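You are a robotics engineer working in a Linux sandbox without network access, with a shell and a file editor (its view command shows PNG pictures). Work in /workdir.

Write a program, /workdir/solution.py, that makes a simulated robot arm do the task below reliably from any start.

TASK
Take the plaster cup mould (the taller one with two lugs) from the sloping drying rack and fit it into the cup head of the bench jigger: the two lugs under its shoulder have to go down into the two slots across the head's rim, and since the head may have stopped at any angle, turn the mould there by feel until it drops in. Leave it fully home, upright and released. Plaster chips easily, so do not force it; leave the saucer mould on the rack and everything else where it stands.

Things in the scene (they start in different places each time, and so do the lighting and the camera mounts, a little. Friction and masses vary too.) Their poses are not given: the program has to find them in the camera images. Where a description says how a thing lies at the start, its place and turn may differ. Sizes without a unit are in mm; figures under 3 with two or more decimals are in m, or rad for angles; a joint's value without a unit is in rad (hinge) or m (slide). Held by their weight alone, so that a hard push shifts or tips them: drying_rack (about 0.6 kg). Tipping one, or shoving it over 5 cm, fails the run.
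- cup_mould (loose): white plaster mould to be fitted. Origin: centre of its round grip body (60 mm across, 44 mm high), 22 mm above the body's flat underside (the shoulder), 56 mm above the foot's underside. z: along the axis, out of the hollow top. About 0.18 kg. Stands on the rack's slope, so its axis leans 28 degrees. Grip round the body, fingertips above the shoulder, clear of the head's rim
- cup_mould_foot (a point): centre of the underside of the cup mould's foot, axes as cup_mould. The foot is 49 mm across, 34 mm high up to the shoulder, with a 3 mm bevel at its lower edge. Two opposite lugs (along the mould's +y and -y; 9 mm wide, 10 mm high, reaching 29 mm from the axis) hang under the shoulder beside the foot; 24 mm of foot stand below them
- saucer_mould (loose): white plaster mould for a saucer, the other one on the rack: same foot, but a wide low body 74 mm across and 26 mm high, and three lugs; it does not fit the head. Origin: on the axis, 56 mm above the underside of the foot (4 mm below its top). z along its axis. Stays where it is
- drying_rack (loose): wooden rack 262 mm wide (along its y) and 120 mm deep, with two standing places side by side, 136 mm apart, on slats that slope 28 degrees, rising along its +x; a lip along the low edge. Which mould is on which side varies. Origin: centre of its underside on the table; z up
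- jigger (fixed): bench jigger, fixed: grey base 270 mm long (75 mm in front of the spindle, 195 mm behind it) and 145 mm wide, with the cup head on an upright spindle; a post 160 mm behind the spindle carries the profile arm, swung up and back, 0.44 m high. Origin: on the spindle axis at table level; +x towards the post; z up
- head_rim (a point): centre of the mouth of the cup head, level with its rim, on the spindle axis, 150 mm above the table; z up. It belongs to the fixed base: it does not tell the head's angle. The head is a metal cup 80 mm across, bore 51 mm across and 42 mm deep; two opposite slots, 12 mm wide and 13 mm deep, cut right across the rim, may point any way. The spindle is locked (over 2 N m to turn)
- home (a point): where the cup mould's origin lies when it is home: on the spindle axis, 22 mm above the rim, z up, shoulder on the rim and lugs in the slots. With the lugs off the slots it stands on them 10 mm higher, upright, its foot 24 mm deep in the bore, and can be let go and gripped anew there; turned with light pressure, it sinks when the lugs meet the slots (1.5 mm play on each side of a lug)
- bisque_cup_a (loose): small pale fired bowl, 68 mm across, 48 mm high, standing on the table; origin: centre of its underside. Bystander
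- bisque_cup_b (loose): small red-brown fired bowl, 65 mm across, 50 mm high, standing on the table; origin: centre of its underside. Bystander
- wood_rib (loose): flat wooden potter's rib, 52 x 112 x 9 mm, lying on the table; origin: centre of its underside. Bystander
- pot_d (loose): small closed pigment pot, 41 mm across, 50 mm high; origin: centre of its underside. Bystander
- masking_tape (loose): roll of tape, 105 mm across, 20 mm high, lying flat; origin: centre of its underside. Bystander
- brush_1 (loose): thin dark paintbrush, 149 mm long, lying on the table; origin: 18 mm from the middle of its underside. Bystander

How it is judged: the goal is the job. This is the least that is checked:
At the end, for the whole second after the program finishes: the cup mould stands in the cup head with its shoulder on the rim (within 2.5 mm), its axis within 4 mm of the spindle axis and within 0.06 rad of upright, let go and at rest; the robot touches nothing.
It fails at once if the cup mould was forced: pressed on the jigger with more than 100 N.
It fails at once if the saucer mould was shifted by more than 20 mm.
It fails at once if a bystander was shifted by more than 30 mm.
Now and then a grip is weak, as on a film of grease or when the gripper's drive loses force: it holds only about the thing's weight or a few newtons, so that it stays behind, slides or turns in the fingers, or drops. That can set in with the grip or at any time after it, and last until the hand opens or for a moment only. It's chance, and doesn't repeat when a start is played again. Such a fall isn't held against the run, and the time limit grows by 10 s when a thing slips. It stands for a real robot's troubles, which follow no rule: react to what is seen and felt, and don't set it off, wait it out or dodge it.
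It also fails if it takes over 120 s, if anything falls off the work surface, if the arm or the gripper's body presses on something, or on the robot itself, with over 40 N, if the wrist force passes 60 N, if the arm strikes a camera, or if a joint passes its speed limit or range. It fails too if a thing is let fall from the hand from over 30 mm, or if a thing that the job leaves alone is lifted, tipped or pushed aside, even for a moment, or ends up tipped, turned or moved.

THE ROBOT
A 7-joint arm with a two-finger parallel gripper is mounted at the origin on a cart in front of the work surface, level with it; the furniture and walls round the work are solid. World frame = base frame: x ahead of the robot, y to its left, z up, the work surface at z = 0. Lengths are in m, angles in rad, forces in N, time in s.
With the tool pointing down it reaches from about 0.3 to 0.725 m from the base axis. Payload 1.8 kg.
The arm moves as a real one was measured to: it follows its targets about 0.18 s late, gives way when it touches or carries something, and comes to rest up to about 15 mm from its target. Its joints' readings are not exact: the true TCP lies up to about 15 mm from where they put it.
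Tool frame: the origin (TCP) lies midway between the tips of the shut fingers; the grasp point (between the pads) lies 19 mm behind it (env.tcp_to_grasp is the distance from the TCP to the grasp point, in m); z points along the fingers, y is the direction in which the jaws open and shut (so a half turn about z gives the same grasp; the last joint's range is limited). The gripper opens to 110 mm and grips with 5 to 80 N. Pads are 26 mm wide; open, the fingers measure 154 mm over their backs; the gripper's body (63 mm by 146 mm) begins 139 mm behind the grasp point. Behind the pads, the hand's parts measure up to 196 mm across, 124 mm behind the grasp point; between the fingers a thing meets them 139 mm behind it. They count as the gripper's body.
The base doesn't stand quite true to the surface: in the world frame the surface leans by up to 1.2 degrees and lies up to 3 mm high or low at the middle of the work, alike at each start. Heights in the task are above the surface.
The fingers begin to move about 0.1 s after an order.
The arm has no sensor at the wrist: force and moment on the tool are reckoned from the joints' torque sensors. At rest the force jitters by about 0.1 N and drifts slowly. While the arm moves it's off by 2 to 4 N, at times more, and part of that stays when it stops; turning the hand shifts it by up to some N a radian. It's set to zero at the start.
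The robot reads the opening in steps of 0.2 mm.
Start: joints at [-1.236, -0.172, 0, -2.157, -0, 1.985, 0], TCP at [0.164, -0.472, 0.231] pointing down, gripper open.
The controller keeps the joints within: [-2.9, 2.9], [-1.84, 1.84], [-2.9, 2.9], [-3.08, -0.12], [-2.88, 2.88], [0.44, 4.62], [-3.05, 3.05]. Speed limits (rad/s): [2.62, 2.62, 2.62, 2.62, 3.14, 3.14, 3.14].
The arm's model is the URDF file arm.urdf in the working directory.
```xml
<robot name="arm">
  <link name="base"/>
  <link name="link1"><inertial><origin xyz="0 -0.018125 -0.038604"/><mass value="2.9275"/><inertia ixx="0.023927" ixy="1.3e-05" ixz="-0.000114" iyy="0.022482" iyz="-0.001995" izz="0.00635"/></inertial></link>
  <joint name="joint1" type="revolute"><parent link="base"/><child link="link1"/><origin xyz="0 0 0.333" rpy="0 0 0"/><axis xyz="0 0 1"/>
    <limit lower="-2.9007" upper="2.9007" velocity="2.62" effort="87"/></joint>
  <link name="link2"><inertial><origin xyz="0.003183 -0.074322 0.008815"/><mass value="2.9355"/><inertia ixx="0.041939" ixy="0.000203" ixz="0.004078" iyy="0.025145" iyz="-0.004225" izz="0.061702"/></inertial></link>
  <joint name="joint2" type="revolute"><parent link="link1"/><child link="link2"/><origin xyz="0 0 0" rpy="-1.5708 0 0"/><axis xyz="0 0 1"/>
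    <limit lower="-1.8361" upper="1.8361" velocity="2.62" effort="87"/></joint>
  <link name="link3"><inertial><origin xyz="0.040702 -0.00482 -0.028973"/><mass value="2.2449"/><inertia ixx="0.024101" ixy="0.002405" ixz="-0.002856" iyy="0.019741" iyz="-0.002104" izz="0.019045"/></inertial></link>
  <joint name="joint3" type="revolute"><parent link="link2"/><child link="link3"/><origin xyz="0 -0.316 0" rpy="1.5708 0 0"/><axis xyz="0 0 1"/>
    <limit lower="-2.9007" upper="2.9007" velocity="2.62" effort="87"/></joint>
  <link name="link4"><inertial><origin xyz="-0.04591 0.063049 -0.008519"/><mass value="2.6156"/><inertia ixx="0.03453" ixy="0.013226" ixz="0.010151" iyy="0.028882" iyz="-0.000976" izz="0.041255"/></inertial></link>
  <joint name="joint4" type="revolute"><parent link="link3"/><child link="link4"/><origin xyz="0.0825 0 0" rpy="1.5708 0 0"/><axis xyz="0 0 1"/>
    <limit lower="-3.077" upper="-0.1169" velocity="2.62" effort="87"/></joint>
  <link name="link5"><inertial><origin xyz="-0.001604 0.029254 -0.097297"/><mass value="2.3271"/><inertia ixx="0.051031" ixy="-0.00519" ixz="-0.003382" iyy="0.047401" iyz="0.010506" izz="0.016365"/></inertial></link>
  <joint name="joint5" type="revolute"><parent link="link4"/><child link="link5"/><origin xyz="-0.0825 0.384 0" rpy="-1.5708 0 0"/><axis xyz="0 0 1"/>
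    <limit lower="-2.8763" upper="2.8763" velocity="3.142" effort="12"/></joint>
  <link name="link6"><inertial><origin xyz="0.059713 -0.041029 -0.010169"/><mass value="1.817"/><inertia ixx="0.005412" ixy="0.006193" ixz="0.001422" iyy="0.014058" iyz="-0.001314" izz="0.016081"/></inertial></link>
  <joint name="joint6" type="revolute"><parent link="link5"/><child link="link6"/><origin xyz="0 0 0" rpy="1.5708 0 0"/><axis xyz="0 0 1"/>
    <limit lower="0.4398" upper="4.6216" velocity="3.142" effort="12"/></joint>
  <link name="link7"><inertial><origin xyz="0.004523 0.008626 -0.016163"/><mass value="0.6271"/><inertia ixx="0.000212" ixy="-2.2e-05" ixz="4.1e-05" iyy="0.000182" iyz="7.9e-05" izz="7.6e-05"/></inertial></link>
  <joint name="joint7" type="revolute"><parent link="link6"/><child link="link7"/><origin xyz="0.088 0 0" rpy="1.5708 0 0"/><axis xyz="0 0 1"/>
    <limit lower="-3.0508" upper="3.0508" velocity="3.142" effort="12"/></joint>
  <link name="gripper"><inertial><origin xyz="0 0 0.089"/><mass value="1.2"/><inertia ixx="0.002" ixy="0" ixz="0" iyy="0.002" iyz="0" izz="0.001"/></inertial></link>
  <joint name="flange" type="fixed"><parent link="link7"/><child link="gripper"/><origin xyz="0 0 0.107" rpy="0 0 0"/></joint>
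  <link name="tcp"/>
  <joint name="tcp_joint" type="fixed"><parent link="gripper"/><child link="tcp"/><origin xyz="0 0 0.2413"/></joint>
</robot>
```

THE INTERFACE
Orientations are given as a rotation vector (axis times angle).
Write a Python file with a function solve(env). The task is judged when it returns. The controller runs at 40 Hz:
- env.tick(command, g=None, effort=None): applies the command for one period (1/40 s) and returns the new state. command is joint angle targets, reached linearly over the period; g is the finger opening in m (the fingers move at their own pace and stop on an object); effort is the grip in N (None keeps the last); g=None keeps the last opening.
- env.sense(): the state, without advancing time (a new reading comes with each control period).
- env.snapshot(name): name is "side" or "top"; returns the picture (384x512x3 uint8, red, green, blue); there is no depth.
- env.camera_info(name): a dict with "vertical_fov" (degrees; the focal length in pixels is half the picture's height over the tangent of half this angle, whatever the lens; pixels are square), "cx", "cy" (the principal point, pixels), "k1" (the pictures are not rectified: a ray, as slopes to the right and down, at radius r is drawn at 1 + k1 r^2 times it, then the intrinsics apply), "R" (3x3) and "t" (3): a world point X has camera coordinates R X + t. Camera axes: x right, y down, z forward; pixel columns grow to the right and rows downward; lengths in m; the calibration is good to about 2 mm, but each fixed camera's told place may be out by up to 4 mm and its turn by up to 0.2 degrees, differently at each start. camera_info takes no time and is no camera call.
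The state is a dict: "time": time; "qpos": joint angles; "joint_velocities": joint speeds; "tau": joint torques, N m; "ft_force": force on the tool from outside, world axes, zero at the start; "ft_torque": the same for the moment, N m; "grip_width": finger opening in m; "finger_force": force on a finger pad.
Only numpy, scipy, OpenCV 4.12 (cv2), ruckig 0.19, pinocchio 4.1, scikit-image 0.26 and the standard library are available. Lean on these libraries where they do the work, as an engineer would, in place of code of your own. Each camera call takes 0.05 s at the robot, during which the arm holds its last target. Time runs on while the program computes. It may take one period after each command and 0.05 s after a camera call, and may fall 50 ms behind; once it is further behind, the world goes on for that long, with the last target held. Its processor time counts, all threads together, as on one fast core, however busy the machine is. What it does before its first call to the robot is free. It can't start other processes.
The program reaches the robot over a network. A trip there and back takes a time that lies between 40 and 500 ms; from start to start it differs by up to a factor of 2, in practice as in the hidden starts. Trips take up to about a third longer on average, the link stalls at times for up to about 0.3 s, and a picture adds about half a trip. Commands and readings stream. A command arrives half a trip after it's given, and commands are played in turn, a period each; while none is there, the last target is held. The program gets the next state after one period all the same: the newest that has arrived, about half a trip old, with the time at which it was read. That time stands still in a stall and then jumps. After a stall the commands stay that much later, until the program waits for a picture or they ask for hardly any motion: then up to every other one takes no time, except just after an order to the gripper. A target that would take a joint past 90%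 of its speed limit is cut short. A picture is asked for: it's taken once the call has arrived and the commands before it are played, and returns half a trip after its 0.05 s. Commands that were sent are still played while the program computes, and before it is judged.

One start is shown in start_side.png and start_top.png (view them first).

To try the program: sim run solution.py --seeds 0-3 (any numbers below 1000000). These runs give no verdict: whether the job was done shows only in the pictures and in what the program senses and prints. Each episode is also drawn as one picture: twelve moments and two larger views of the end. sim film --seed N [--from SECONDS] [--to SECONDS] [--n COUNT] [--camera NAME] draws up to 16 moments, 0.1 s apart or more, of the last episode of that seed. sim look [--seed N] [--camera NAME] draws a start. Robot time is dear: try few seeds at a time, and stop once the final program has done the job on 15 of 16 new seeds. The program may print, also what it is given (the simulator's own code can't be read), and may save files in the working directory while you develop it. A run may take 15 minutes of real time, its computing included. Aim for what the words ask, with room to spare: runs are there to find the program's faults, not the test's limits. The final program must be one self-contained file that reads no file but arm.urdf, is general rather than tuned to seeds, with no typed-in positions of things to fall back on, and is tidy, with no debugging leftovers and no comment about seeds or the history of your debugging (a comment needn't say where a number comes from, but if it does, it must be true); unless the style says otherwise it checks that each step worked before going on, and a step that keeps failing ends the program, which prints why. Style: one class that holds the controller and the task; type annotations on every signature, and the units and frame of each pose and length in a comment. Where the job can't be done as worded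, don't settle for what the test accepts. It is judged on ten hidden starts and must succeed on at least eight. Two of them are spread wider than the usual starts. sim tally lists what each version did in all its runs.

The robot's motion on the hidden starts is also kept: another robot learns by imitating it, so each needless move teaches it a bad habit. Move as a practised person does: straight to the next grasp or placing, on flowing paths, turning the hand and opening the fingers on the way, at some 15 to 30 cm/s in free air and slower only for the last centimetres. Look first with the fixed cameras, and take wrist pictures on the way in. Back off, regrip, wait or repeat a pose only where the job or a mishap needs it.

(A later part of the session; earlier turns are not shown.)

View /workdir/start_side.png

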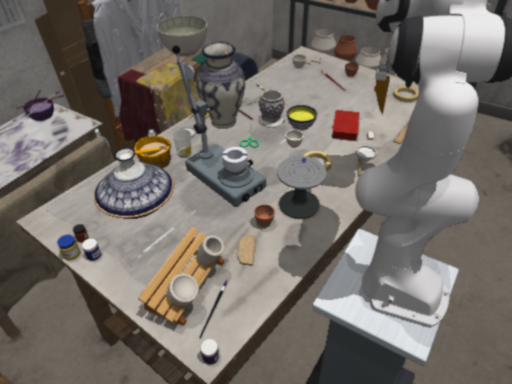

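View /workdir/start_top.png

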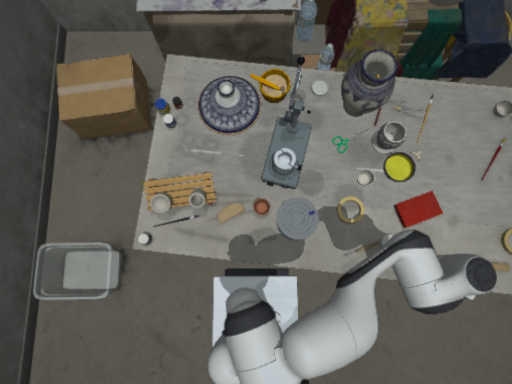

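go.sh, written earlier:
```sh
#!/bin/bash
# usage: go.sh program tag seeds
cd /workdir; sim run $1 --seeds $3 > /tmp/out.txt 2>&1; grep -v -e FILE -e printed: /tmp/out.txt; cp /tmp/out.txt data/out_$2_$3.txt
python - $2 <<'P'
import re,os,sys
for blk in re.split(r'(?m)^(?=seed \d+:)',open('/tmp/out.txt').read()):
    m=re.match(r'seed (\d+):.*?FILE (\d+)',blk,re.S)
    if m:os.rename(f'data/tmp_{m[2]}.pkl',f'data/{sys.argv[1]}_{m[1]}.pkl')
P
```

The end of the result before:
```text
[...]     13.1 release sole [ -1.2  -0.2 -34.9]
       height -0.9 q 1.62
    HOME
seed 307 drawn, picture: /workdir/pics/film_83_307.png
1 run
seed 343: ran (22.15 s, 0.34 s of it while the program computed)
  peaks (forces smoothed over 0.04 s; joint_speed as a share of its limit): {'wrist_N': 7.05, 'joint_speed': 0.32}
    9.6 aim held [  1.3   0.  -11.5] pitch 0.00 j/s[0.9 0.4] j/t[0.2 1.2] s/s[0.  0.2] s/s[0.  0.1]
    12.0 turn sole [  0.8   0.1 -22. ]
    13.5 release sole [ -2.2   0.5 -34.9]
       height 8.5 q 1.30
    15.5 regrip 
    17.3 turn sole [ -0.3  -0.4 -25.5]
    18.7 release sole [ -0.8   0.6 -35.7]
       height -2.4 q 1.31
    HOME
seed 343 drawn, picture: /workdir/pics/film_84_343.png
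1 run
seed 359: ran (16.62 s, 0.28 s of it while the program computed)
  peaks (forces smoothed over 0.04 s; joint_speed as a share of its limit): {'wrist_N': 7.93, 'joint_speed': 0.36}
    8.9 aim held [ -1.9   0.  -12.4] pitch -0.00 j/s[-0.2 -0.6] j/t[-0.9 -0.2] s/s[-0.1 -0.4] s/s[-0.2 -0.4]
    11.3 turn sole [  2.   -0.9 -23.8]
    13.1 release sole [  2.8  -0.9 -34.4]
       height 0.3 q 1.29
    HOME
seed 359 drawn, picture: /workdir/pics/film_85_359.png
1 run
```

```bash
cd /workdir && cat > /tmp/t10.py <<'E'
import sys;sys.path[:0]=['/workdir/dev']
from ana import *
np.set_printoptions(precision=1)
d=rd(sys.argv[1])
for m in [m for m in d['marks'] if m['tag']=='turn']:
  f=S.MouldFitter(Env(d));f.estimate=m['est'];f.grasp_joints=m['gj'];f.mould_axes=m['turn'];print()
  for l in d['log'][m['i']-12:m['i']+66:3]:
    f.state=dict(qpos=l['ref']);r=f.sole_height();f.state=l;print('%.2f sole %.1f ref %.1f j7 %.3f ff %.1f w %.4f'%(l['time'],1e3*f.sole_height(),1e3*r,l['qpos'][6],l['finger_force'],l['grip_width']),l['ft_force'],'%.2f'%l['ft_torque'][2],l['e'])
E
python /tmp/t10.py v5_343; python /tmp/t10.py v5_307
```

```text

11.71 sole -21.7 ref -28.0 j7 -0.680 ff 30.0 w 0.0571 [0.6 0.4 0.8] -0.14 30.0
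11.78 sole -21.9 ref -28.0 j7 -0.689 ff 30.0 w 0.0571 [0.6 0.9 0.9] -0.13 30.0
11.85 sole -22.0 ref -28.0 j7 -0.695 ff 30.0 w 0.0571 [0.7 0.5 2.3] -0.15 30.0
11.93 sole -22.0 ref -28.0 j7 -0.698 ff 30.0 w 0.0571 [1.3 0.8 2.6] -0.23 30.0
12.00 sole -22.0 ref -26.8 j7 -0.698 ff 30.0 w 0.0571 [1.8 1.2 2.3] -0.27 13.0
12.08 sole -22.0 ref -24.5 j7 -0.698 ff 30.0 w 0.0571 [1.8 1.2 2.2] -0.26 13.0
12.14 sole -22.0 ref -23.3 j7 -0.698 ff 30.0 w 0.0571 [1.6 1.  2.3] -0.26 13.0
12.22 sole -22.0 ref -22.7 j7 -0.698 ff 30.0 w 0.0571 [1.5 1.4 2.3] -0.25 13.0
12.31 sole -22.0 ref -22.3 j7 -0.698 ff 13.0 w 0.0582 [1.8 1.5 1.9] -0.24 13.0
12.38 sole -21.7 ref -22.2 j7 -0.701 ff 13.0 w 0.0582 [ 1.8  1.5 -0.5] -0.20 13.0
12.46 sole -21.9 ref -22.1 j7 -0.721 ff 13.0 w 0.0582 [ 2.   0.2 -1.5] -0.21 13.0
12.53 sole -22.6 ref -22.1 j7 -0.751 ff 11.8 w 0.0582 [1.5 0.2 1. ] -0.17 13.0
12.61 sole -23.2 ref -22.0 j7 -0.778 ff 11.2 w 0.0584 [ 1.4 -0.2 -0.7] -0.10 13.0
12.68 sole -23.9 ref -22.0 j7 -0.800 ff 11.2 w 0.0584 [ 3.4 -0.8  0.6] -0.31 13.0
12.76 sole -24.9 ref -22.0 j7 -0.828 ff 11.2 w 0.0584 [ 3.6 -0.  -0.4] -0.27 13.0
12.82 sole -25.5 ref -22.1 j7 -0.851 ff 11.2 w 0.0584 [3.  0.5 1.4] -0.21 13.0
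12.90 sole -25.9 ref -22.6 j7 -0.877 ff 11.2 w 0.0584 [ 2.  -0.   1.1] -0.09 13.0
12.98 sole -26.2 ref -23.8 j7 -0.906 ff 11.2 w 0.0584 [ 0.7 -0.4  0.7] 0.06 13.0
13.05 sole -26.2 ref -25.5 j7 -0.929 ff 11.2 w 0.0584 [ 1.8 -0.3  0.4] -0.08 13.0
13.12 sole -26.3 ref -27.4 j7 -0.945 ff 11.2 w 0.0584 [ 2.4 -0.3  0.8] -0.16 13.0
13.20 sole -26.4 ref -29.2 j7 -0.945 ff 11.2 w 0.0584 [2.5 0.1 1.3] -0.20 13.0
13.28 sole -27.1 ref -30.7 j7 -0.935 ff 11.2 w 0.0584 [1.  1.8 1.8] -0.08 13.0
13.35 sole -28.8 ref -31.6 j7 -0.920 ff 11.2 w 0.0584 [ 0.2 -0.   1.1] -0.01 13.0
13.43 sole -32.1 ref -32.0 j7 -0.900 ff 11.2 w 0.0584 [ 0.7 -0.3  2. ] -0.05 13.0
13.50 sole -34.9 ref -32.0 j7 -0.885 ff 11.2 w 0.0584 [1.7 0.2 2.2] -0.17 13.0
13.57 sole -37.6 ref -32.0 j7 -0.870 ff 11.2 w 0.0584 [1.8 1.9 1.9] -0.18 13.0

17.01 sole -25.5 ref -26.4 j7 -0.852 ff 0.0 w 0.0959 [0.3 1.2 0.1] -0.04 30.0
17.09 sole -25.5 ref -26.4 j7 -0.852 ff 0.0 w 0.0959 [ 0.5  1.5 -0.3] -0.06 30.0
17.17 sole -25.5 ref -26.4 j7 -0.852 ff 0.0 w 0.0944 [ 0.5  1.2 -0.2] -0.07 30.0
17.24 sole -25.5 ref -26.4 j7 -0.852 ff 0.0 w 0.0730 [ 0.5  1.1 -0.2] -0.05 30.0
17.31 sole -25.5 ref -26.2 j7 -0.852 ff 30.0 w 0.0571 [0.1 1.8 0.4] -0.05 13.0
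17.39 sole -25.5 ref -25.9 j7 -0.852 ff 30.0 w 0.0571 [0.9 0.9 0.2] -0.09 13.0
17.46 sole -25.5 ref -25.7 j7 -0.852 ff 30.0 w 0.0571 [0.7 1.  0.1] -0.07 13.0
17.54 sole -25.5 ref -25.6 j7 -0.852 ff 30.0 w 0.0571 [0.8 0.9 0.2] -0.09 13.0
17.59 sole -25.5 ref -25.6 j7 -0.852 ff 30.0 w 0.0571 [0.8 0.9 0.1] -0.09 13.0
17.68 sole -25.5 ref -25.5 j7 -0.852 ff 13.0 w 0.0582 [ 0.6  0.6 -0.1] -0.09 13.0
17.77 sole -25.7 ref -25.5 j7 -0.861 ff 13.0 w 0.0582 [1.3 0.1 1.5] -0.18 13.0
17.83 sole -26.0 ref -25.5 j7 -0.888 ff 13.0 w 0.0582 [ 1.4  0.1 -0.4] -0.15 13.0
17.92 sole -28.1 ref -25.5 j7 -0.923 ff 13.0 w 0.0582 [ 0.6  1.  -1.1] -0.06 13.0
17.98 sole -30.2 ref -25.6 j7 -0.947 ff 13.0 w 0.0582 [ 3.9 -0.7 -2.2] -0.13 13.0
18.07 sole -31.9 ref -25.9 j7 -0.976 ff 13.0 w 0.0582 [ 3.9  0.7 -1.3] -0.20 13.0
18.14 sole -32.5 ref -26.8 j7 -1.000 ff 13.0 w 0.0582 [4.8 0.6 0.8] -0.43 13.0
18.21 sole -32.5 ref -28.3 j7 -1.018 ff 13.0 w 0.0582 [4.2 0.8 1.9] -0.81 13.0
18.28 sole -32.5 ref -30.2 j7 -1.035 ff 13.0 w 0.0582 [4.3 0.8 1.5] -1.14 13.0
18.35 sole -32.5 ref -32.1 j7 -1.036 ff 13.0 w 0.0582 [4.1 0.9 1. ] -1.12 13.0
18.44 sole -32.5 ref -33.8 j7 -1.029 ff 13.0 w 0.0582 [3.5 0.6 1.9] -0.90 13.0
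18.51 sole -32.9 ref -34.9 j7 -1.018 ff 13.0 w 0.0582 [ 2.1 -0.2  2.5] -0.48 13.0
18.59 sole -34.7 ref -35.4 j7 -1.004 ff 13.0 w 0.0582 [2.2 0.7 1.2] -0.22 13.0
18.66 sole -35.7 ref -35.5 j7 -0.994 ff 13.0 w 0.0582 [-0.1  0.8  8.5] -0.11 13.0
18.73 sole -35.6 ref -35.5 j7 -0.982 ff 13.0 w 0.0582 [1.  0.6 6.2] -0.14 13.0
18.82 sole -35.6 ref -35.5 j7 -0.971 ff 13.0 w 0.0582 [-0.7  1.5  6.7] 0.05 13.0
18.88 sole -35.6 ref -35.5 j7 -0.965 ff 13.0 w 0.0582 [-0.3  1.4  6.9] 0.01 13.0

11.11 sole -23.3 ref -28.0 j7 -0.983 ff 30.0 w 0.0578 [-4.8 -3.9 -0.8] 0.26 30.0
11.18 sole -24.6 ref -28.0 j7 -0.994 ff 30.0 w 0.0578 [-4.9 -1.8  2.7] 0.31 30.0
11.26 sole -24.3 ref -28.0 j7 -1.000 ff 30.0 w 0.0578 [-4.  -2.9 -1.9] 0.25 30.0
11.32 sole -24.4 ref -28.0 j7 -1.002 ff 30.0 w 0.0578 [-4.3 -3.  -1.8] 0.28 30.0
11.42 sole -24.4 ref -27.3 j7 -1.002 ff 30.0 w 0.0578 [-4.5 -3.1 -1.4] 0.30 13.0
11.49 sole -24.4 ref -25.9 j7 -1.002 ff 30.0 w 0.0578 [-4.5 -2.8 -1.5] 0.32 13.0
11.57 sole -24.4 ref -25.1 j7 -1.002 ff 30.0 w 0.0578 [-4.3 -2.8 -1.5] 0.30 13.0
11.64 sole -24.4 ref -24.8 j7 -1.002 ff 30.0 w 0.0578 [-4.3 -2.9 -1.6] 0.31 13.0
11.72 sole -24.4 ref -24.6 j7 -1.002 ff 30.0 w 0.0578 [-4.4 -2.8 -1.6] 0.32 13.0
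11.79 sole -24.3 ref -24.5 j7 -1.003 ff 13.0 w 0.0582 [-4.1 -2.5 -2.2] 0.28 13.0
11.85 sole -24.3 ref -24.4 j7 -1.011 ff 13.0 w 0.0582 [-3.4 -1.8 -1.3] 0.35 13.0
11.94 sole -24.6 ref -24.4 j7 -1.041 ff 13.0 w 0.0582 [-2.1 -2.9  0.8] 0.20 13.0
12.02 sole -24.8 ref -24.4 j7 -1.070 ff 13.0 w 0.0582 [-3.  -5.   1.4] 0.18 13.0
12.09 sole -24.8 ref -24.4 j7 -1.095 ff 13.0 w 0.0582 [-2.7 -4.2  2. ] 0.20 13.0
12.16 sole -25.0 ref -24.4 j7 -1.118 ff 13.0 w 0.0582 [-3.1 -3.5  1.8] 0.30 13.0
12.24 sole -25.6 ref -24.4 j7 -1.146 ff 13.0 w 0.0582 [-5.1 -3.3 -1.2] 0.50 13.0
12.32 sole -27.9 ref -24.4 j7 -1.173 ff 13.0 w 0.0582 [-1.2 -6.6 -0.9] 0.22 13.0
12.38 sole -29.7 ref -24.5 j7 -1.196 ff 13.0 w 0.0582 [-2.5 -5.3  0.4] 0.46 13.0
12.47 sole -31.2 ref -25.0 j7 -1.225 ff 13.0 w 0.0582 [-2.9 -7.8  0.3] 0.25 13.0
12.53 sole -31.4 ref -26.2 j7 -1.243 ff 13.0 w 0.0582 [-2.  -6.4  0.6] -0.37 13.0
12.62 sole -31.4 ref -27.8 j7 -1.261 ff 13.0 w 0.0582 [-2.4 -5.8  1.4] -0.64 13.0
12.69 sole -31.4 ref -29.7 j7 -1.279 ff 13.0 w 0.0582 [-2.7 -3.3  0.1] -0.56 13.0
12.77 sole -31.4 ref -31.6 j7 -1.283 ff 13.0 w 0.0582 [-2.7 -3.1  1. ] -0.55 13.0
12.84 sole -31.4 ref -33.1 j7 -1.279 ff 13.0 w 0.0582 [-2.1 -3.4  0.4] -0.51 13.0
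12.92 sole -31.5 ref -34.0 j7 -1.267 ff 13.0 w 0.0582 [-3.2 -2.7  2.5] -0.07 13.0
12.97 sole -32.0 ref -34.3 j7 -1.257 ff 13.0 w 0.0582 [-3.5 -3.6 -0.1] 0.22 13.0
```

```bash
cd /workdir && cat > /tmp/t11.py <<'E'
import sys;sys.path[:0]=['/workdir/dev']
from starts import *
np.set_printoptions(precision=2,suppress=True,linewidth=200)
A=starts()
for n in [os.path.basename(x)[:-4] for x in sorted(glob.glob('data/v[345]_*.pkl')+glob.glob('data/f?_*.pkl'))]:
    d=rd(n);k=int(n.split('_')[1]);f,p=make(A[k]);f.find_mould(p);r=f.find_rack(p)
    last=[q for q in d['pics'] if q['cam']=='side'][-1]['im'];first=d['pics'][0]['im']
    side=np.sign(r.actInv(f.rack_place.translation)[1]);out=[]
    for P in (r.act(S.SAUCER_PLACE*[1,-side,1]),r.act(S.RACK_EDGE*[1,1,1]),r.act(S.RACK_EDGE*[1,-1,1])):
        u=f.project('side',P);a,b=(cv2.getRectSubPix(f.warmth(im.astype(np.float32)),(21,21),tuple(u)) for im in(first,last))
        W=np.eye(2,3,dtype=np.float32)
        try:cc,W=cv2.findTransformECC(a,b,W,cv2.MOTION_TRANSLATION,(3,50,1e-4),None,1);out.append('%.2f(%.2f)'%(np.linalg.norm(W[:,2]),cc))
        except cv2.error:out.append('?')
    an=[(round(l['time'],1),round(l['finger_force'],1)) for l in d['log'] if l['g']==0 and .056<l['grip_width']<.0595 and min(abs(l['finger_force']-x) for x in(13,30))>.7]
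    print(n,'px',out,len(an),an[:4])
E
python /tmp/t11.py
```

```text
fd_119 px ['0.02(0.99)', '0.02(1.00)', '0.03(1.00)'] 3 [(23.1, 31.4), (23.3, 22.5), (23.3, 15.1)]
fl_117 px ['0.37(0.95)', '0.04(1.00)', '0.02(1.00)'] 0 []
fm_118 px ['0.02(0.99)', '0.02(1.00)', '0.04(1.00)'] 1 [(5.6, 31.7)]
fs_116 px ['0.02(1.00)', '0.01(1.00)', '0.02(1.00)'] 14 [(6.5, 0.0), (9.6, 23.4), (9.7, 16.6), (9.7, 14.7)]
v3_100 px ['0.09(1.00)', '0.00(1.00)', '0.01(1.00)'] 3 [(8.0, 19.7), (8.0, 15.4), (8.0, 14.1)]
v3_101 px ['0.05(0.99)', '0.03(1.00)', '0.01(1.00)'] 0 []
v3_102 px ['0.04(1.00)', '0.01(1.00)', '0.02(1.00)'] 21 [(7.5, 4.7), (7.7, 18.3), (7.8, 15.2), (7.8, 14.9)]
v3_103 px ['3.69(0.60)', '0.03(1.00)', '0.11(1.00)'] 181 [(6.9, 4.5), (7.8, 27.4), (7.8, 24.3), (7.8, 23.3)]
v3_104 px ['0.02(0.99)', '0.01(1.00)', '0.01(1.00)'] 1 [(6.6, 4.6)]
v3_105 px ['0.03(1.00)', '0.01(1.00)', '0.00(1.00)'] 0 []
v3_106 px ['0.02(1.00)', '0.01(1.00)', '0.01(1.00)'] 1 [(7.1, 4.2)]
v3_107 px ['0.02(1.00)', '0.02(1.00)', '0.01(1.00)'] 0 []
v3_108 px ['0.04(1.00)', '0.02(1.00)', '0.01(1.00)'] 20 [(7.3, 31.1), (7.5, 10.8), (7.5, 9.6), (7.6, 9.1)]
v3_109 px ['0.03(1.00)', '0.03(1.00)', '0.24(1.00)'] 1 [(6.8, 4.2)]
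v3_110 px ['0.06(0.99)', '0.01(1.00)', '0.03(1.00)'] 0 []
v3_111 px ['0.85(0.78)', '0.01(1.00)', '0.06(1.00)'] 1 [(7.1, 31.0)]
v4_112 px ['0.02(1.00)', '0.03(1.00)', '0.02(1.00)'] 0 []
v4_113 px ['0.04(1.00)', '0.02(1.00)', '0.01(1.00)'] 1 [(5.4, 32.3)]
v4_114 px ['0.04(1.00)', '0.00(1.00)', '0.01(1.00)'] 2 [(5.0, 31.2), (10.8, 12.2)]
v4_115 px ['0.05(1.00)', '0.00(1.00)', '0.02(1.00)'] 0 []
v5_307 px ['0.11(0.97)', '0.01(1.00)', '0.02(1.00)'] 0 []
v5_343 px ['0.05(0.97)', '0.01(1.00)', '0.12(1.00)'] 43 [(5.8, 31.5), (6.0, 17.2), (6.0, 14.4), (12.5, 11.8)]
v5_359 px ['0.42(0.98)', '0.01(1.00)', '0.01(1.00)'] 0 []
```

```bash
cd /workdir && cat > /tmp/t12.py <<'E'
import sys;sys.path[:0]=['/workdir/dev']
from starts import *
A=starts();pan=[];T=[]
for n in 'v3_102 v3_103 v3_108 v5_343 fs_116'.split():
    d=rd(n);L=[l for l in d['log'] if l['time']>4.5];t=[l['time'] for l in L]
    pan.append((n+' finger force, Fx Fy Fz',t,np.r_[[[l['finger_force'] for l in L]],np.array([l['ft_force'] for l in L]).T]))
plot(pan,'/tmp/b.png')
for k in(103,111):
    d=rd(f'v3_{k}');f,p=make(A[k]);u=f.project('side',f.find_rack(p).act(np.array([-.03,0,.09])))
    T+=[crop(im,u,45,5)[...,::-1] for im in(d['pics'][0]['im'],[q for q in d['pics'] if q['cam']=='side'][-1]['im'])]
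cv2.imwrite('/tmp/b.png',np.vstack([cv2.imread('/tmp/b.png'),np.hstack(T)]))
E
python /tmp/t12.py
```

View /tmp/b.png

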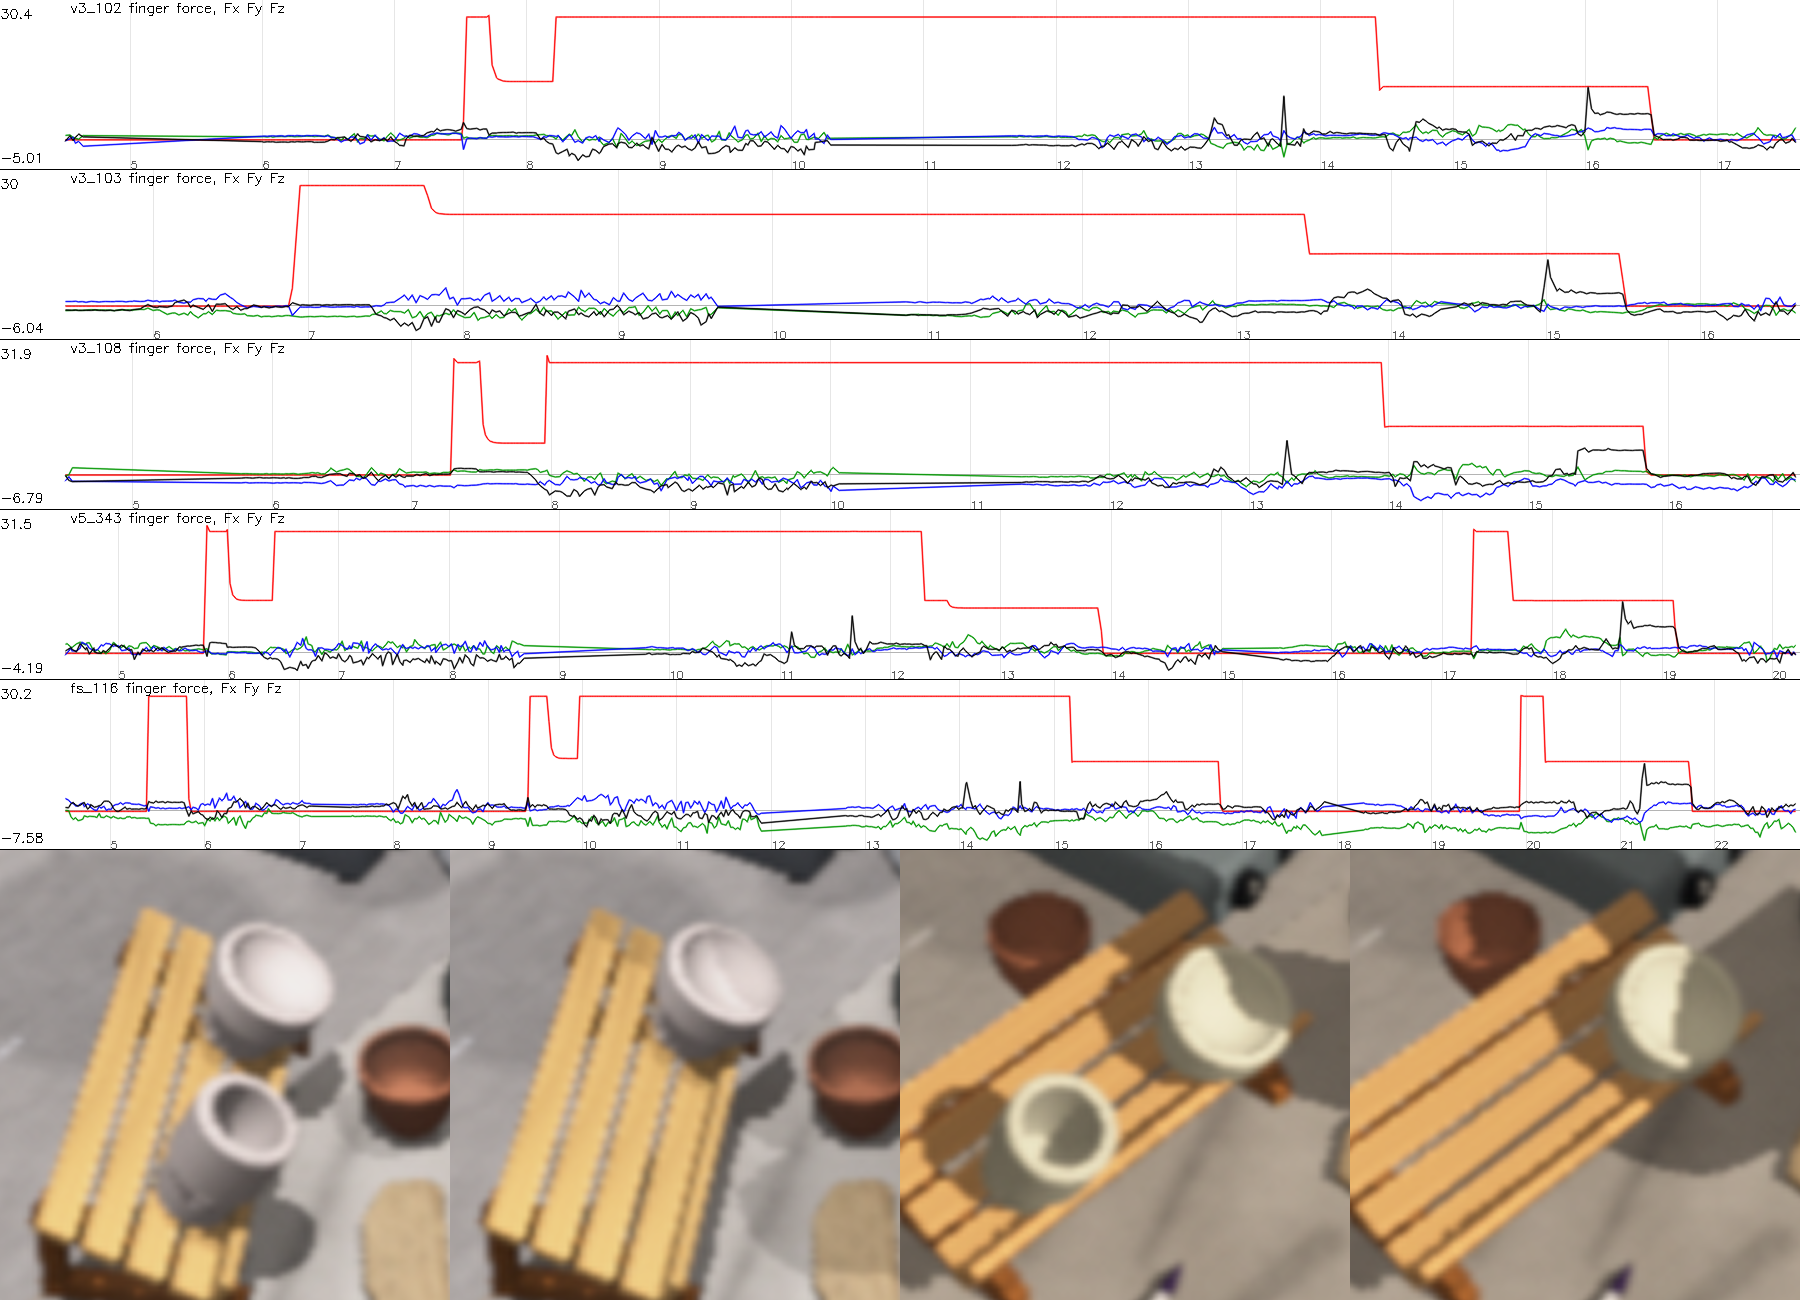

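```bash
cd /workdir && cat > /tmp/e.py <<'E'
import sys;sys.path[:0]=['/workdir/dev']
from ed import *
rep("on_wood = radii != HEAD_RING","on_wood = radii != HEAD_RING  # the moulds show against the rack")
rep("np.arange(-0.6, 0.6, cell)","np.arange(-0.6, 0.6, cell)  # m, world frame: the arm's field of work")
rep("# N, so light that the mould turns in the fingers before a lug is strained","# N, light, so that the mould turns in the fingers rather than strain a lug")
rep('''    def sight_on_rack(self''','''    def sight_on_rack(self''')
rep("down = -0.08 * (X + np.tan(SLOPE) * Z)","down = -0.08 * (X + np.tan(SLOPE) * Z)  # m, rack frame: along the ends of the slats")
rep("radius = np.hypot(*np.mgrid[-14:15, -14:15]) * cell","radius = np.hypot(*np.mgrid[-14:15, -14:15]) * cell  # m from the spindle")
rep('''        # One edge of the foot leads: it dips into the mouth, slides to the wall, and the mould straightens up.
''','''        # One edge of the foot leads: it dips into the mouth, slides to the wall, and the mould straightens up.
        # Each station gives the sole's height above the rim (m), its place ahead of the spindle (m) and the lean (rad).
''')
rep("def route(self, goal: Array) -> list[Array]:\n        \"\"\"Points (world frame, m) that draw the TCP round the base and over things on its way to a goal.","def route(self, goal: Array) -> list[Array]:\n        \"\"\"Points that draw the TCP round the base and over things on its way to a goal (all world frame, m).")
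save()
E
python /tmp/e.py; awk 'length>120' solution.py; python -m pyflakes solution.py 2>/dev/null; python - <<'E'
import ast,re
s=open('/workdir/solution.py').read();t=ast.parse(s)
for n in ast.walk(t):
    if isinstance(n,ast.FunctionDef):
        if n.returns is None or any(a.annotation is None and a.arg!='self' for a in n.args.args):print('unannotated',n.name)
        if len(re.findall(r'\b'+n.name+r'\b',s))<2:print('unused',n.name)
for c in set(re.findall(r'\b[A-Z][A-Z_]{2,}\b',s)):
    if len(re.findall(r'\b'+c+r'\b',s))<2:print('unused',c)
E
md5sum solution.py; sim run solution.py --seeds 200-203
```

```text
unused __init__
unused BORDER_REPLICATE
unused LOCAL_WORLD_ALIGNED
unused INTER_LINEAR
unused BORDER_CONSTANT
570cd9d37cd0444fd625e880185aa2f5  solution.py
seed 200: ran (16.81 s, 0.28 s of it while the program computed)
  peaks (forces smoothed over 0.04 s; joint_speed as a share of its limit): {'wrist_N': 7.84, 'joint_speed': 0.35}
  printed:
    The mould is home.
seed 201: ran (16.52 s, 0.32 s of it while the program computed)
  peaks (forces smoothed over 0.04 s; joint_speed as a share of its limit): {'wrist_N': 7.77, 'joint_speed': 0.37}
  printed:
    The mould is home.
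seed 202: ran (15.66 s, 0.3 s of it while the program computed)
  peaks (forces smoothed over 0.04 s; joint_speed as a share of its limit): {'wrist_N': 8.8, 'joint_speed': 0.35}
  printed:
    The mould is home.
seed 203: ran (16.77 s, 0.32 s of it while the program computed)
  peaks (forces smoothed over 0.04 s; joint_speed as a share of its limit): {'wrist_N': 9.63, 'joint_speed': 0.27}
  printed:
    The mould is home.
seed 200 drawn, picture: /workdir/pics/film_89_200.png
seed 201 drawn, picture: /workdir/pics/film_89_201.png
seed 202 drawn, picture: /workdir/pics/film_89_202.png
seed 203 drawn, picture: /workdir/pics/film_89_203.png
4 run
```

```bash
cd /workdir && sim run solution.py --seeds 204-209
```

```text
seed 204: ran (15.3 s, 0.29 s of it while the program computed)
  peaks (forces smoothed over 0.04 s; joint_speed as a share of its limit): {'wrist_N': 8.24, 'joint_speed': 0.36}
  printed:
    The mould is home.
seed 205: ran (7.53 s, 0.21 s of it while the program computed)
  peaks (forces smoothed over 0.04 s; joint_speed as a share of its limit): {'wrist_N': 2.21, 'joint_speed': 0.27}
  printed:
    Stopped: the jigger's head is out of reach.
seed 206: ran (31.63 s, 0.56 s of it while the program computed)
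  peaks (forces smoothed over 0.04 s; joint_speed as a share of its limit): {'wrist_N': 13.16, 'joint_speed': 0.39}
  printed:
    The mould is home.
seed 207: ran (16.2 s, 0.28 s of it while the program computed)
  peaks (forces smoothed over 0.04 s; joint_speed as a share of its limit): {'wrist_N': 7.05, 'joint_speed': 0.36}
  printed:
    The mould is home.
seed 208: ran (16.92 s, 0.28 s of it while the program computed)
  peaks (forces smoothed over 0.04 s; joint_speed as a share of its limit): {'wrist_N': 7.55, 'joint_speed': 0.29}
  printed:
    The mould is home.
seed 209: ran (17.0 s, 0.31 s of it while the program computed)
  peaks (forces smoothed over 0.04 s; joint_speed as a share of its limit): {'wrist_N': 7.28, 'joint_speed': 0.36}
  printed:
    The mould is home.
seed 204 drawn, picture: /workdir/pics/film_95_204.png
seed 205 drawn, picture: /workdir/pics/film_95_205.png
seed 206 drawn, picture: /workdir/pics/film_95_206.png
seed 207 drawn, picture: /workdir/pics/film_95_207.png
seed 208 drawn, picture: /workdir/pics/film_95_208.png
seed 209 drawn, picture: /workdir/pics/film_95_209.png
6 run
```

View /workdir/pics/film_95_205.png

View /workdir/pics/film_95_206.png

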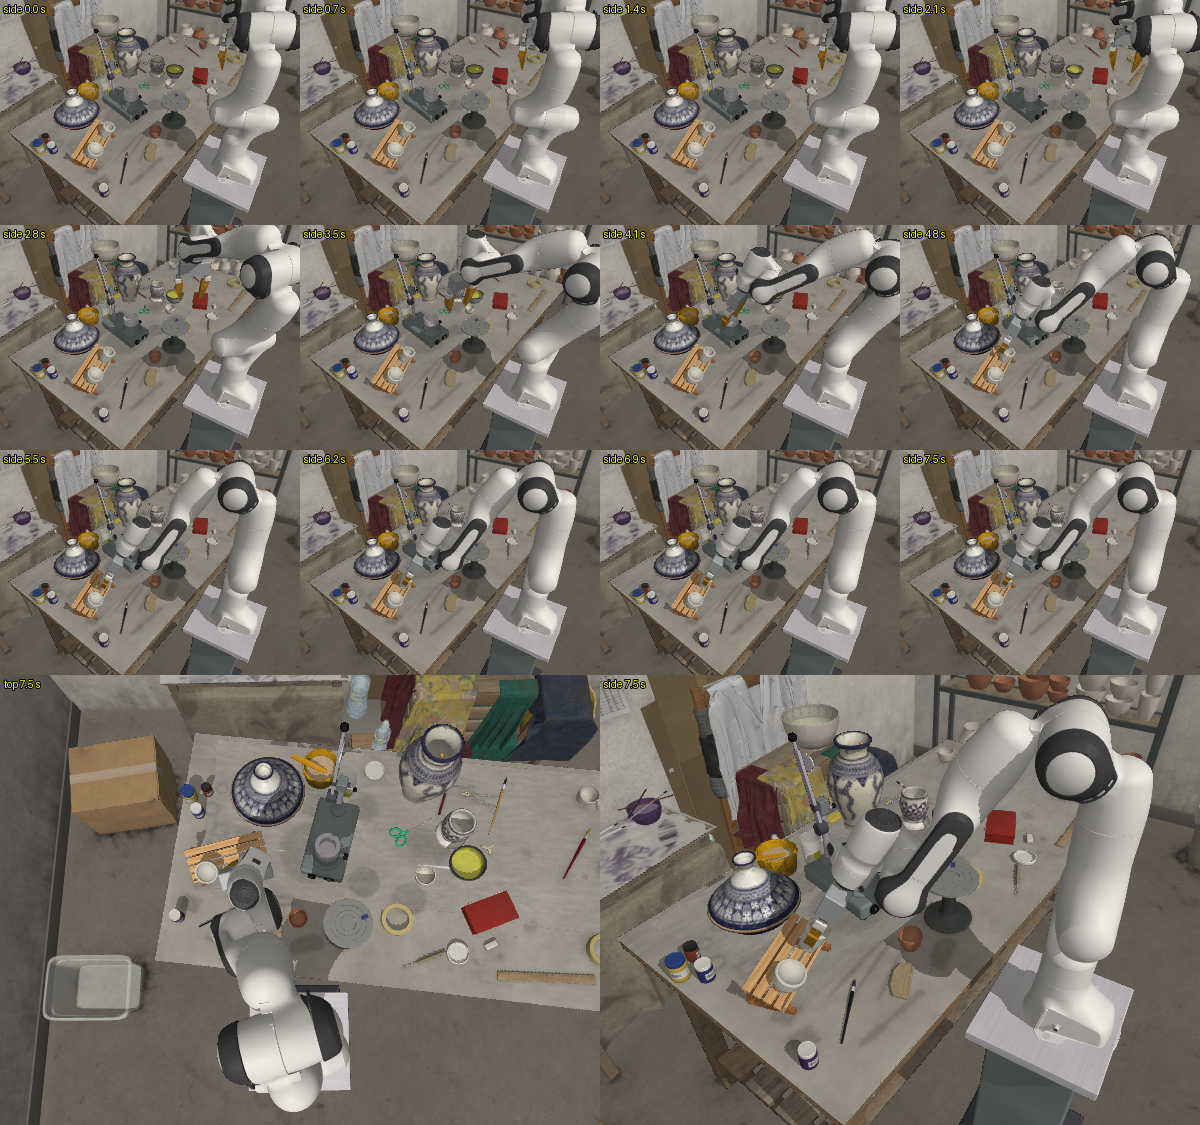

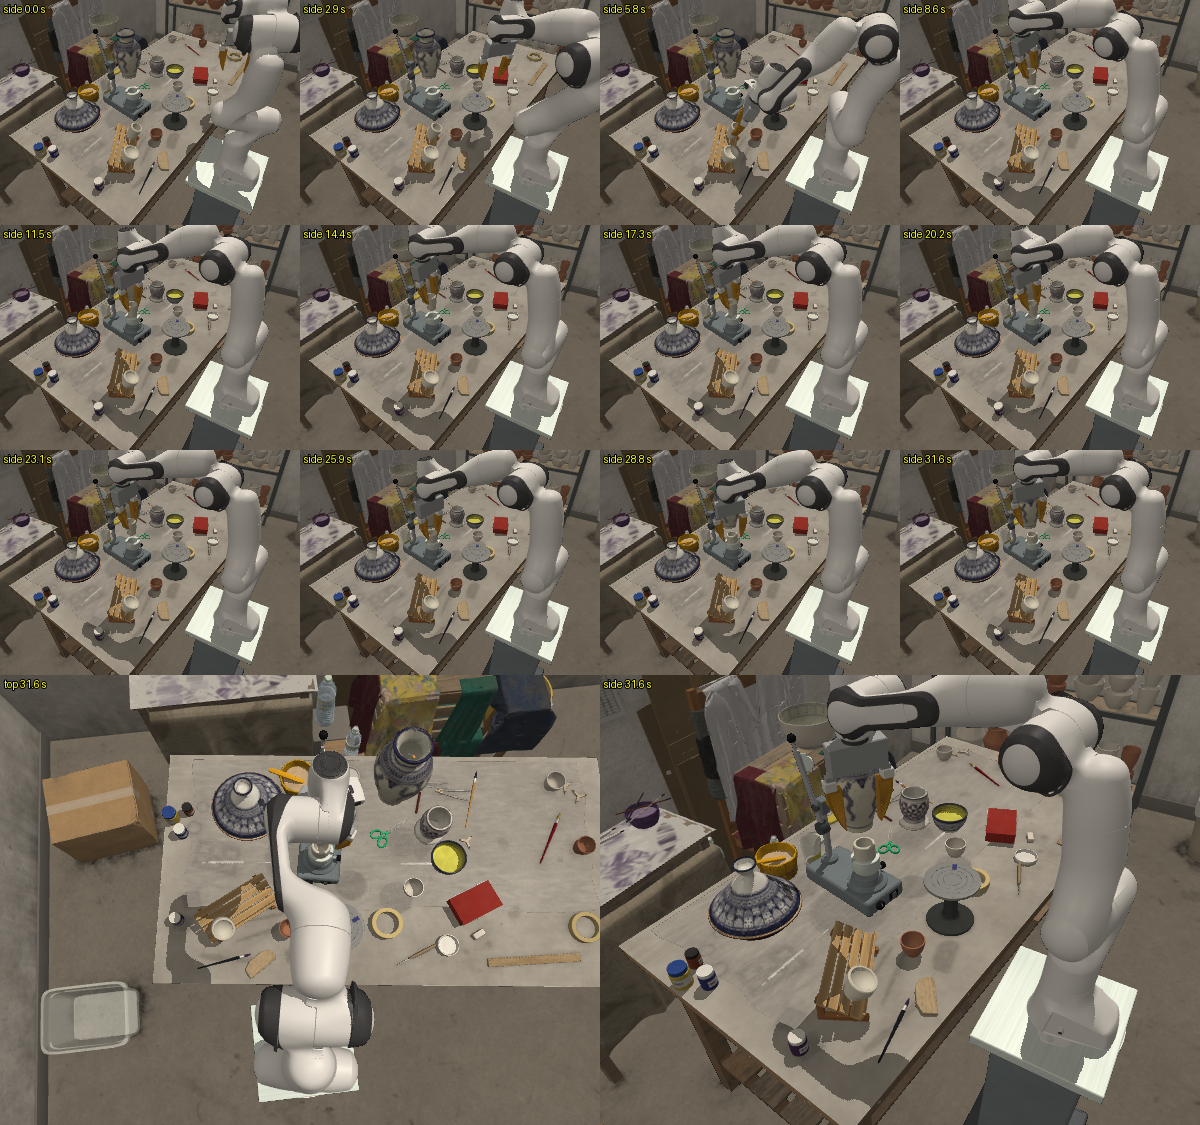

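```bash
cd /workdir && o=$(sim run dev/capture.py --seeds 205 | grep -o '/workdir/data/cap_[0-9]*.pkl'); mv $o data/s205.pkl; dev/go.sh dev/wrap.py v5 206
cat > /tmp/t13.py <<'E'
import sys;sys.path[:0]=['/workdir/dev']
from starts import *
np.set_printoptions(precision=3)
A=starts();f,p=make(A[205]);o=f.fit_ring
def fr(*a):x=o(*a);print(a[0],a[2].translation,x);return x
f.fit_ring=fr;f.find_head(p);f.reconcile();print(f.estimate['head'])
cv2.imwrite('/tmp/a.png',np.hstack([crop(A[205][c],f.project(c,np.array([.56,-.12,.12])),70,6) for c in S.CAMERAS])[...,::-1])
E
python /tmp/t13.py
```

View /tmp/a.png

```text
seed 206: ran (17.01 s, 0.33 s of it while the program computed)
  peaks (forces smoothed over 0.04 s; joint_speed as a share of its limit): {'wrist_N': 6.45, 'joint_speed': 0.39}
    9.0 aim held [  1.2   0.  -13.4] pitch 0.00 j/s[ 0.8 -0.2] j/t[ 0.7 -0.8] s/s[-0.  -0.3] s/s[ 0.2 -0.2]
    11.5 turn sole [  1.1  -0.2 -23.2]
    13.3 release sole [ -0.3  -0.6 -33.1]
       height 0.6 q 1.47
    HOME
seed 206 drawn, picture: /workdir/pics/film_97_206.png
1 run
side [ 0.756 -0.064  0.149] (array([-7.25 ,  3.208]), 0.7591225504875183)
top [ 0.756 -0.064  0.149] (array([-1.   , -7.125]), 0.9166302680969238)
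side [0.732 0.112 0.147] (array([ 5.333, -2.083]), 1.0988825559616089)
top [0.732 0.112 0.147] (array([ 2.833, -0.167]), 1.4207391738891602)
side [ 0.756 -0.02   0.148] (array([-5.833, -6.958]), 1.319400429725647)
top [ 0.756 -0.02   0.148] (array([-2.5  , -5.875]), 1.2141081094741821)
side [0.532 0.232 0.148] (array([-7.   , -4.708]), 1.1401760578155518)
top [0.532 0.232 0.148] (array([-5.   , -5.417]), 1.1570518016815186)
side [ 0.328 -0.48   0.16 ] (array([-7.25 , -2.583]), 1.301171898841858)
top [ 0.328 -0.48   0.16 ] (array([-0.833,  2.875]), 0.7840037941932678)
side [0.744 0.04  0.148] (array([ 0.625, -0.667]), 1.3039906024932861)
top [0.744 0.04  0.148] (array([-0.708, -0.875]), 1.2891491651535034)
[0.745 0.04  0.148]
```

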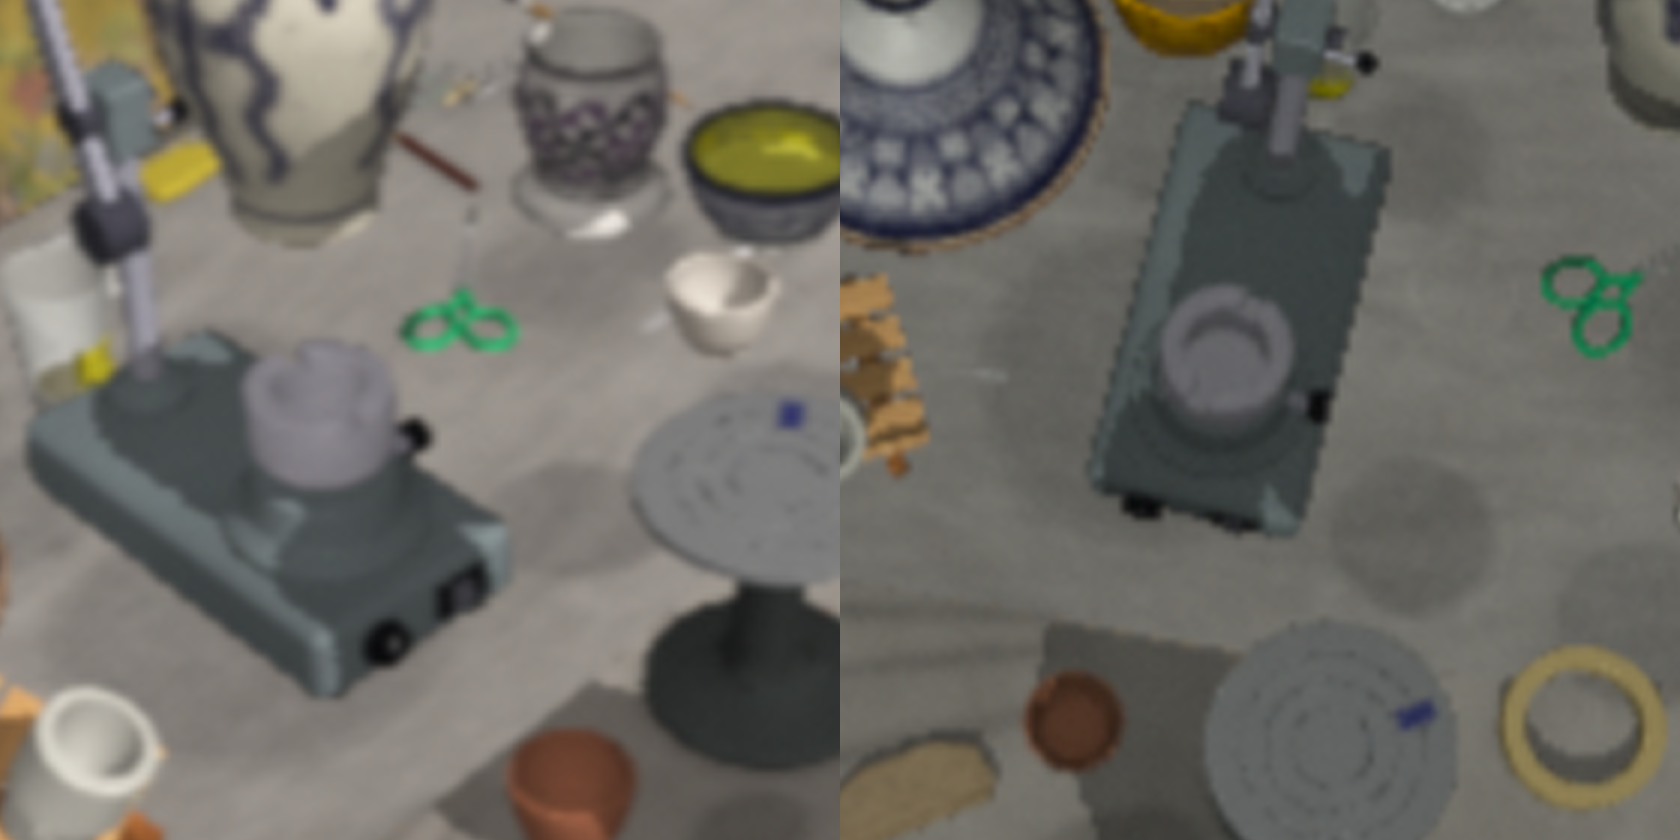

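```bash
cd /workdir && cat > /tmp/t14.py <<'E'
import sys;sys.path[:0]=['/workdir/dev']
from starts import *
from scipy import ndimage
from skimage.feature import peak_local_max
np.set_printoptions(precision=2,suppress=True,linewidth=200)
A=starts();D={}
for k,d in A.items():
    f,p=make(d);f.find_head(p);f.reconcile();h=f.estimate['head'].copy();f,p=make(d)
    D[k]=(f,p,h)
# truth for 205 by hand
f,p,_=D[205];c={n:Cam(A[205][n+'_info']) for n in S.CAMERAS}
u={n:f.project(n,np.array([.56,-.12,.12]))+(np.array(x)-420)/6 for n,x in(('side',(320,385)),('top',(1228-840,350)))}
D[205]=(f,p,tri(c,u)[0]);print(tri(c,u))
pickle.dump({k:v[2] for k,v in D.items()},open('data/heads.pk','wb'))
def ori(view,knee):
    gx,gy=(cv2.Sobel(view,cv2.CV_32F,*d,scale=1/8) for d in((1,0),(0,1)))
    z=((gx+1j*gy)**2).mean(-1);return z/(abs(z)+knee**2)
for cell,knee in((.002,1),(.002,2),(.003,1.5),(.003,3)):
  n=int(.046/cell);yy,xx=np.mgrid[-n:n+1,-n:n+1]*cell;r=np.hypot(xx,yy)
  K=sum(np.exp(-((r-R)/cell)**2/1.5)/R for R in S.HEAD_RING)*np.exp(2j*np.arctan2(yy,xx));K/=abs(K).sum()
  out=[]
  for k,(f,p,h) in D.items():
    R=[]
    for cam in S.CAMERAS:
        view,grid=f.plan_view(cam,p[cam],.15,cell);z=ori(view,knee)
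        R.append(ndimage.maximum_filter(cv2.filter2D(z.real,-1,K.real.astype('f'))+cv2.filter2D(z.imag,-1,K.imag.astype('f')),int(.016/cell)|1))
    dist=np.linalg.norm(grid[...,:2],axis=-1);ok=(dist>.28)&(dist<.76);e=np.linalg.norm((grid-h)[...,:2],axis=-1)
    out.append([x for M in(R[0],R[1],R[0]+R[1],np.minimum(*R)) for x in(M[e<.006].max(),M[ok&(e>.035)].max())])
  O=np.array(out);Ks=np.array(list(D));print(cell,knee)
  for j,nm in enumerate(('side','top','sum','min')):
    m=O[:,2*j]-O[:,2*j+1];i=m.argsort()[:5];print('  ',nm,'true lo',np.sort(O[:,2*j])[:3],'med %.2f'%np.median(O[:,2*j]),'false hi',np.sort(O[:,2*j+1])[-2:],Ks[i],m[i])
E
python /tmp/t14.py
```

```text
(array([ 0.6 , -0.1 ,  0.14]), [array([1.4, 0.4]), array([-0.5, -1.1])])
0.002 1
   side true lo [0.33 0.49 0.52] med 0.74 false hi [0.84 0.85] [205 316 110 307 113] [-0.29 -0.24 -0.22 -0.18 -0.17]
   top true lo [0.62 0.62 0.64] med 0.73 false hi [0.85 0.85] [111 205 206 307 117] [-0.18 -0.16 -0.12 -0.11 -0.1 ]
   sum true lo [0.98 1.21 1.24] med 1.46 false hi [1.25 1.27] [205 316 113  15 105] [-0.01  0.1   0.13  0.18  0.21]
   min true lo [0.33 0.49 0.52] med 0.70 false hi [0.56 0.59] [205 316  15 310  14] [-0.05  0.01  0.1   0.13  0.14]
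0.002 2
   side true lo [0.26 0.47 0.48] med 0.73 false hi [0.8  0.81] [205 316 307 110 113] [-0.28 -0.21 -0.16 -0.16 -0.13]
   top true lo [0.57 0.58 0.6 ] med 0.70 false hi [0.77 0.8 ] [111 205 307 117 206] [-0.17 -0.12 -0.1  -0.06 -0.05]
   sum true lo [0.87 1.1  1.2 ] med 1.42 false hi [1.15 1.16] [205 316 113  15 307] [0.   0.13 0.22 0.25 0.26]
   min true lo [0.26 0.47 0.48] med 0.68 false hi [0.5  0.56] [205 316  15  14 110] [-0.08  0.02  0.13  0.16  0.16]
0.003 1.5
   side true lo [0.3  0.46 0.49] med 0.72 false hi [0.82 0.83] [205 316 110 307 113] [-0.33 -0.27 -0.23 -0.22 -0.17]
   top true lo [0.57 0.58 0.61] med 0.69 false hi [0.84 0.86] [111 205 106 117 206] [-0.22 -0.18 -0.16 -0.15 -0.14]
   sum true lo [0.94 1.16 1.18] med 1.40 false hi [1.25 1.26] [205 316 113  15 302] [-0.07  0.03  0.1   0.13  0.17]
   min true lo [0.3  0.46 0.49] med 0.67 false hi [0.52 0.58] [205 316  15 302 113] [-0.07 -0.01  0.09  0.13  0.14]
0.003 3
   side true lo [0.23 0.44 0.45] med 0.71 false hi [0.78 0.78] [205 316 307 110 111] [-0.31 -0.25 -0.2  -0.18 -0.14]
   top true lo [0.52 0.54 0.55] med 0.66 false hi [0.77 0.78] [111 205 117 106 307] [-0.21 -0.14 -0.11 -0.1  -0.09]
   sum true lo [0.81 1.03 1.08] med 1.35 false hi [1.13 1.15] [205 316 113  15 302] [-0.03  0.05  0.18  0.21  0.22]
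   min true lo [0.23 0.44 0.45] med 0.65 false hi [0.48 0.55] [205 316  15 111 302] [-0.08  0.01  0.11  0.13  0.15]
```

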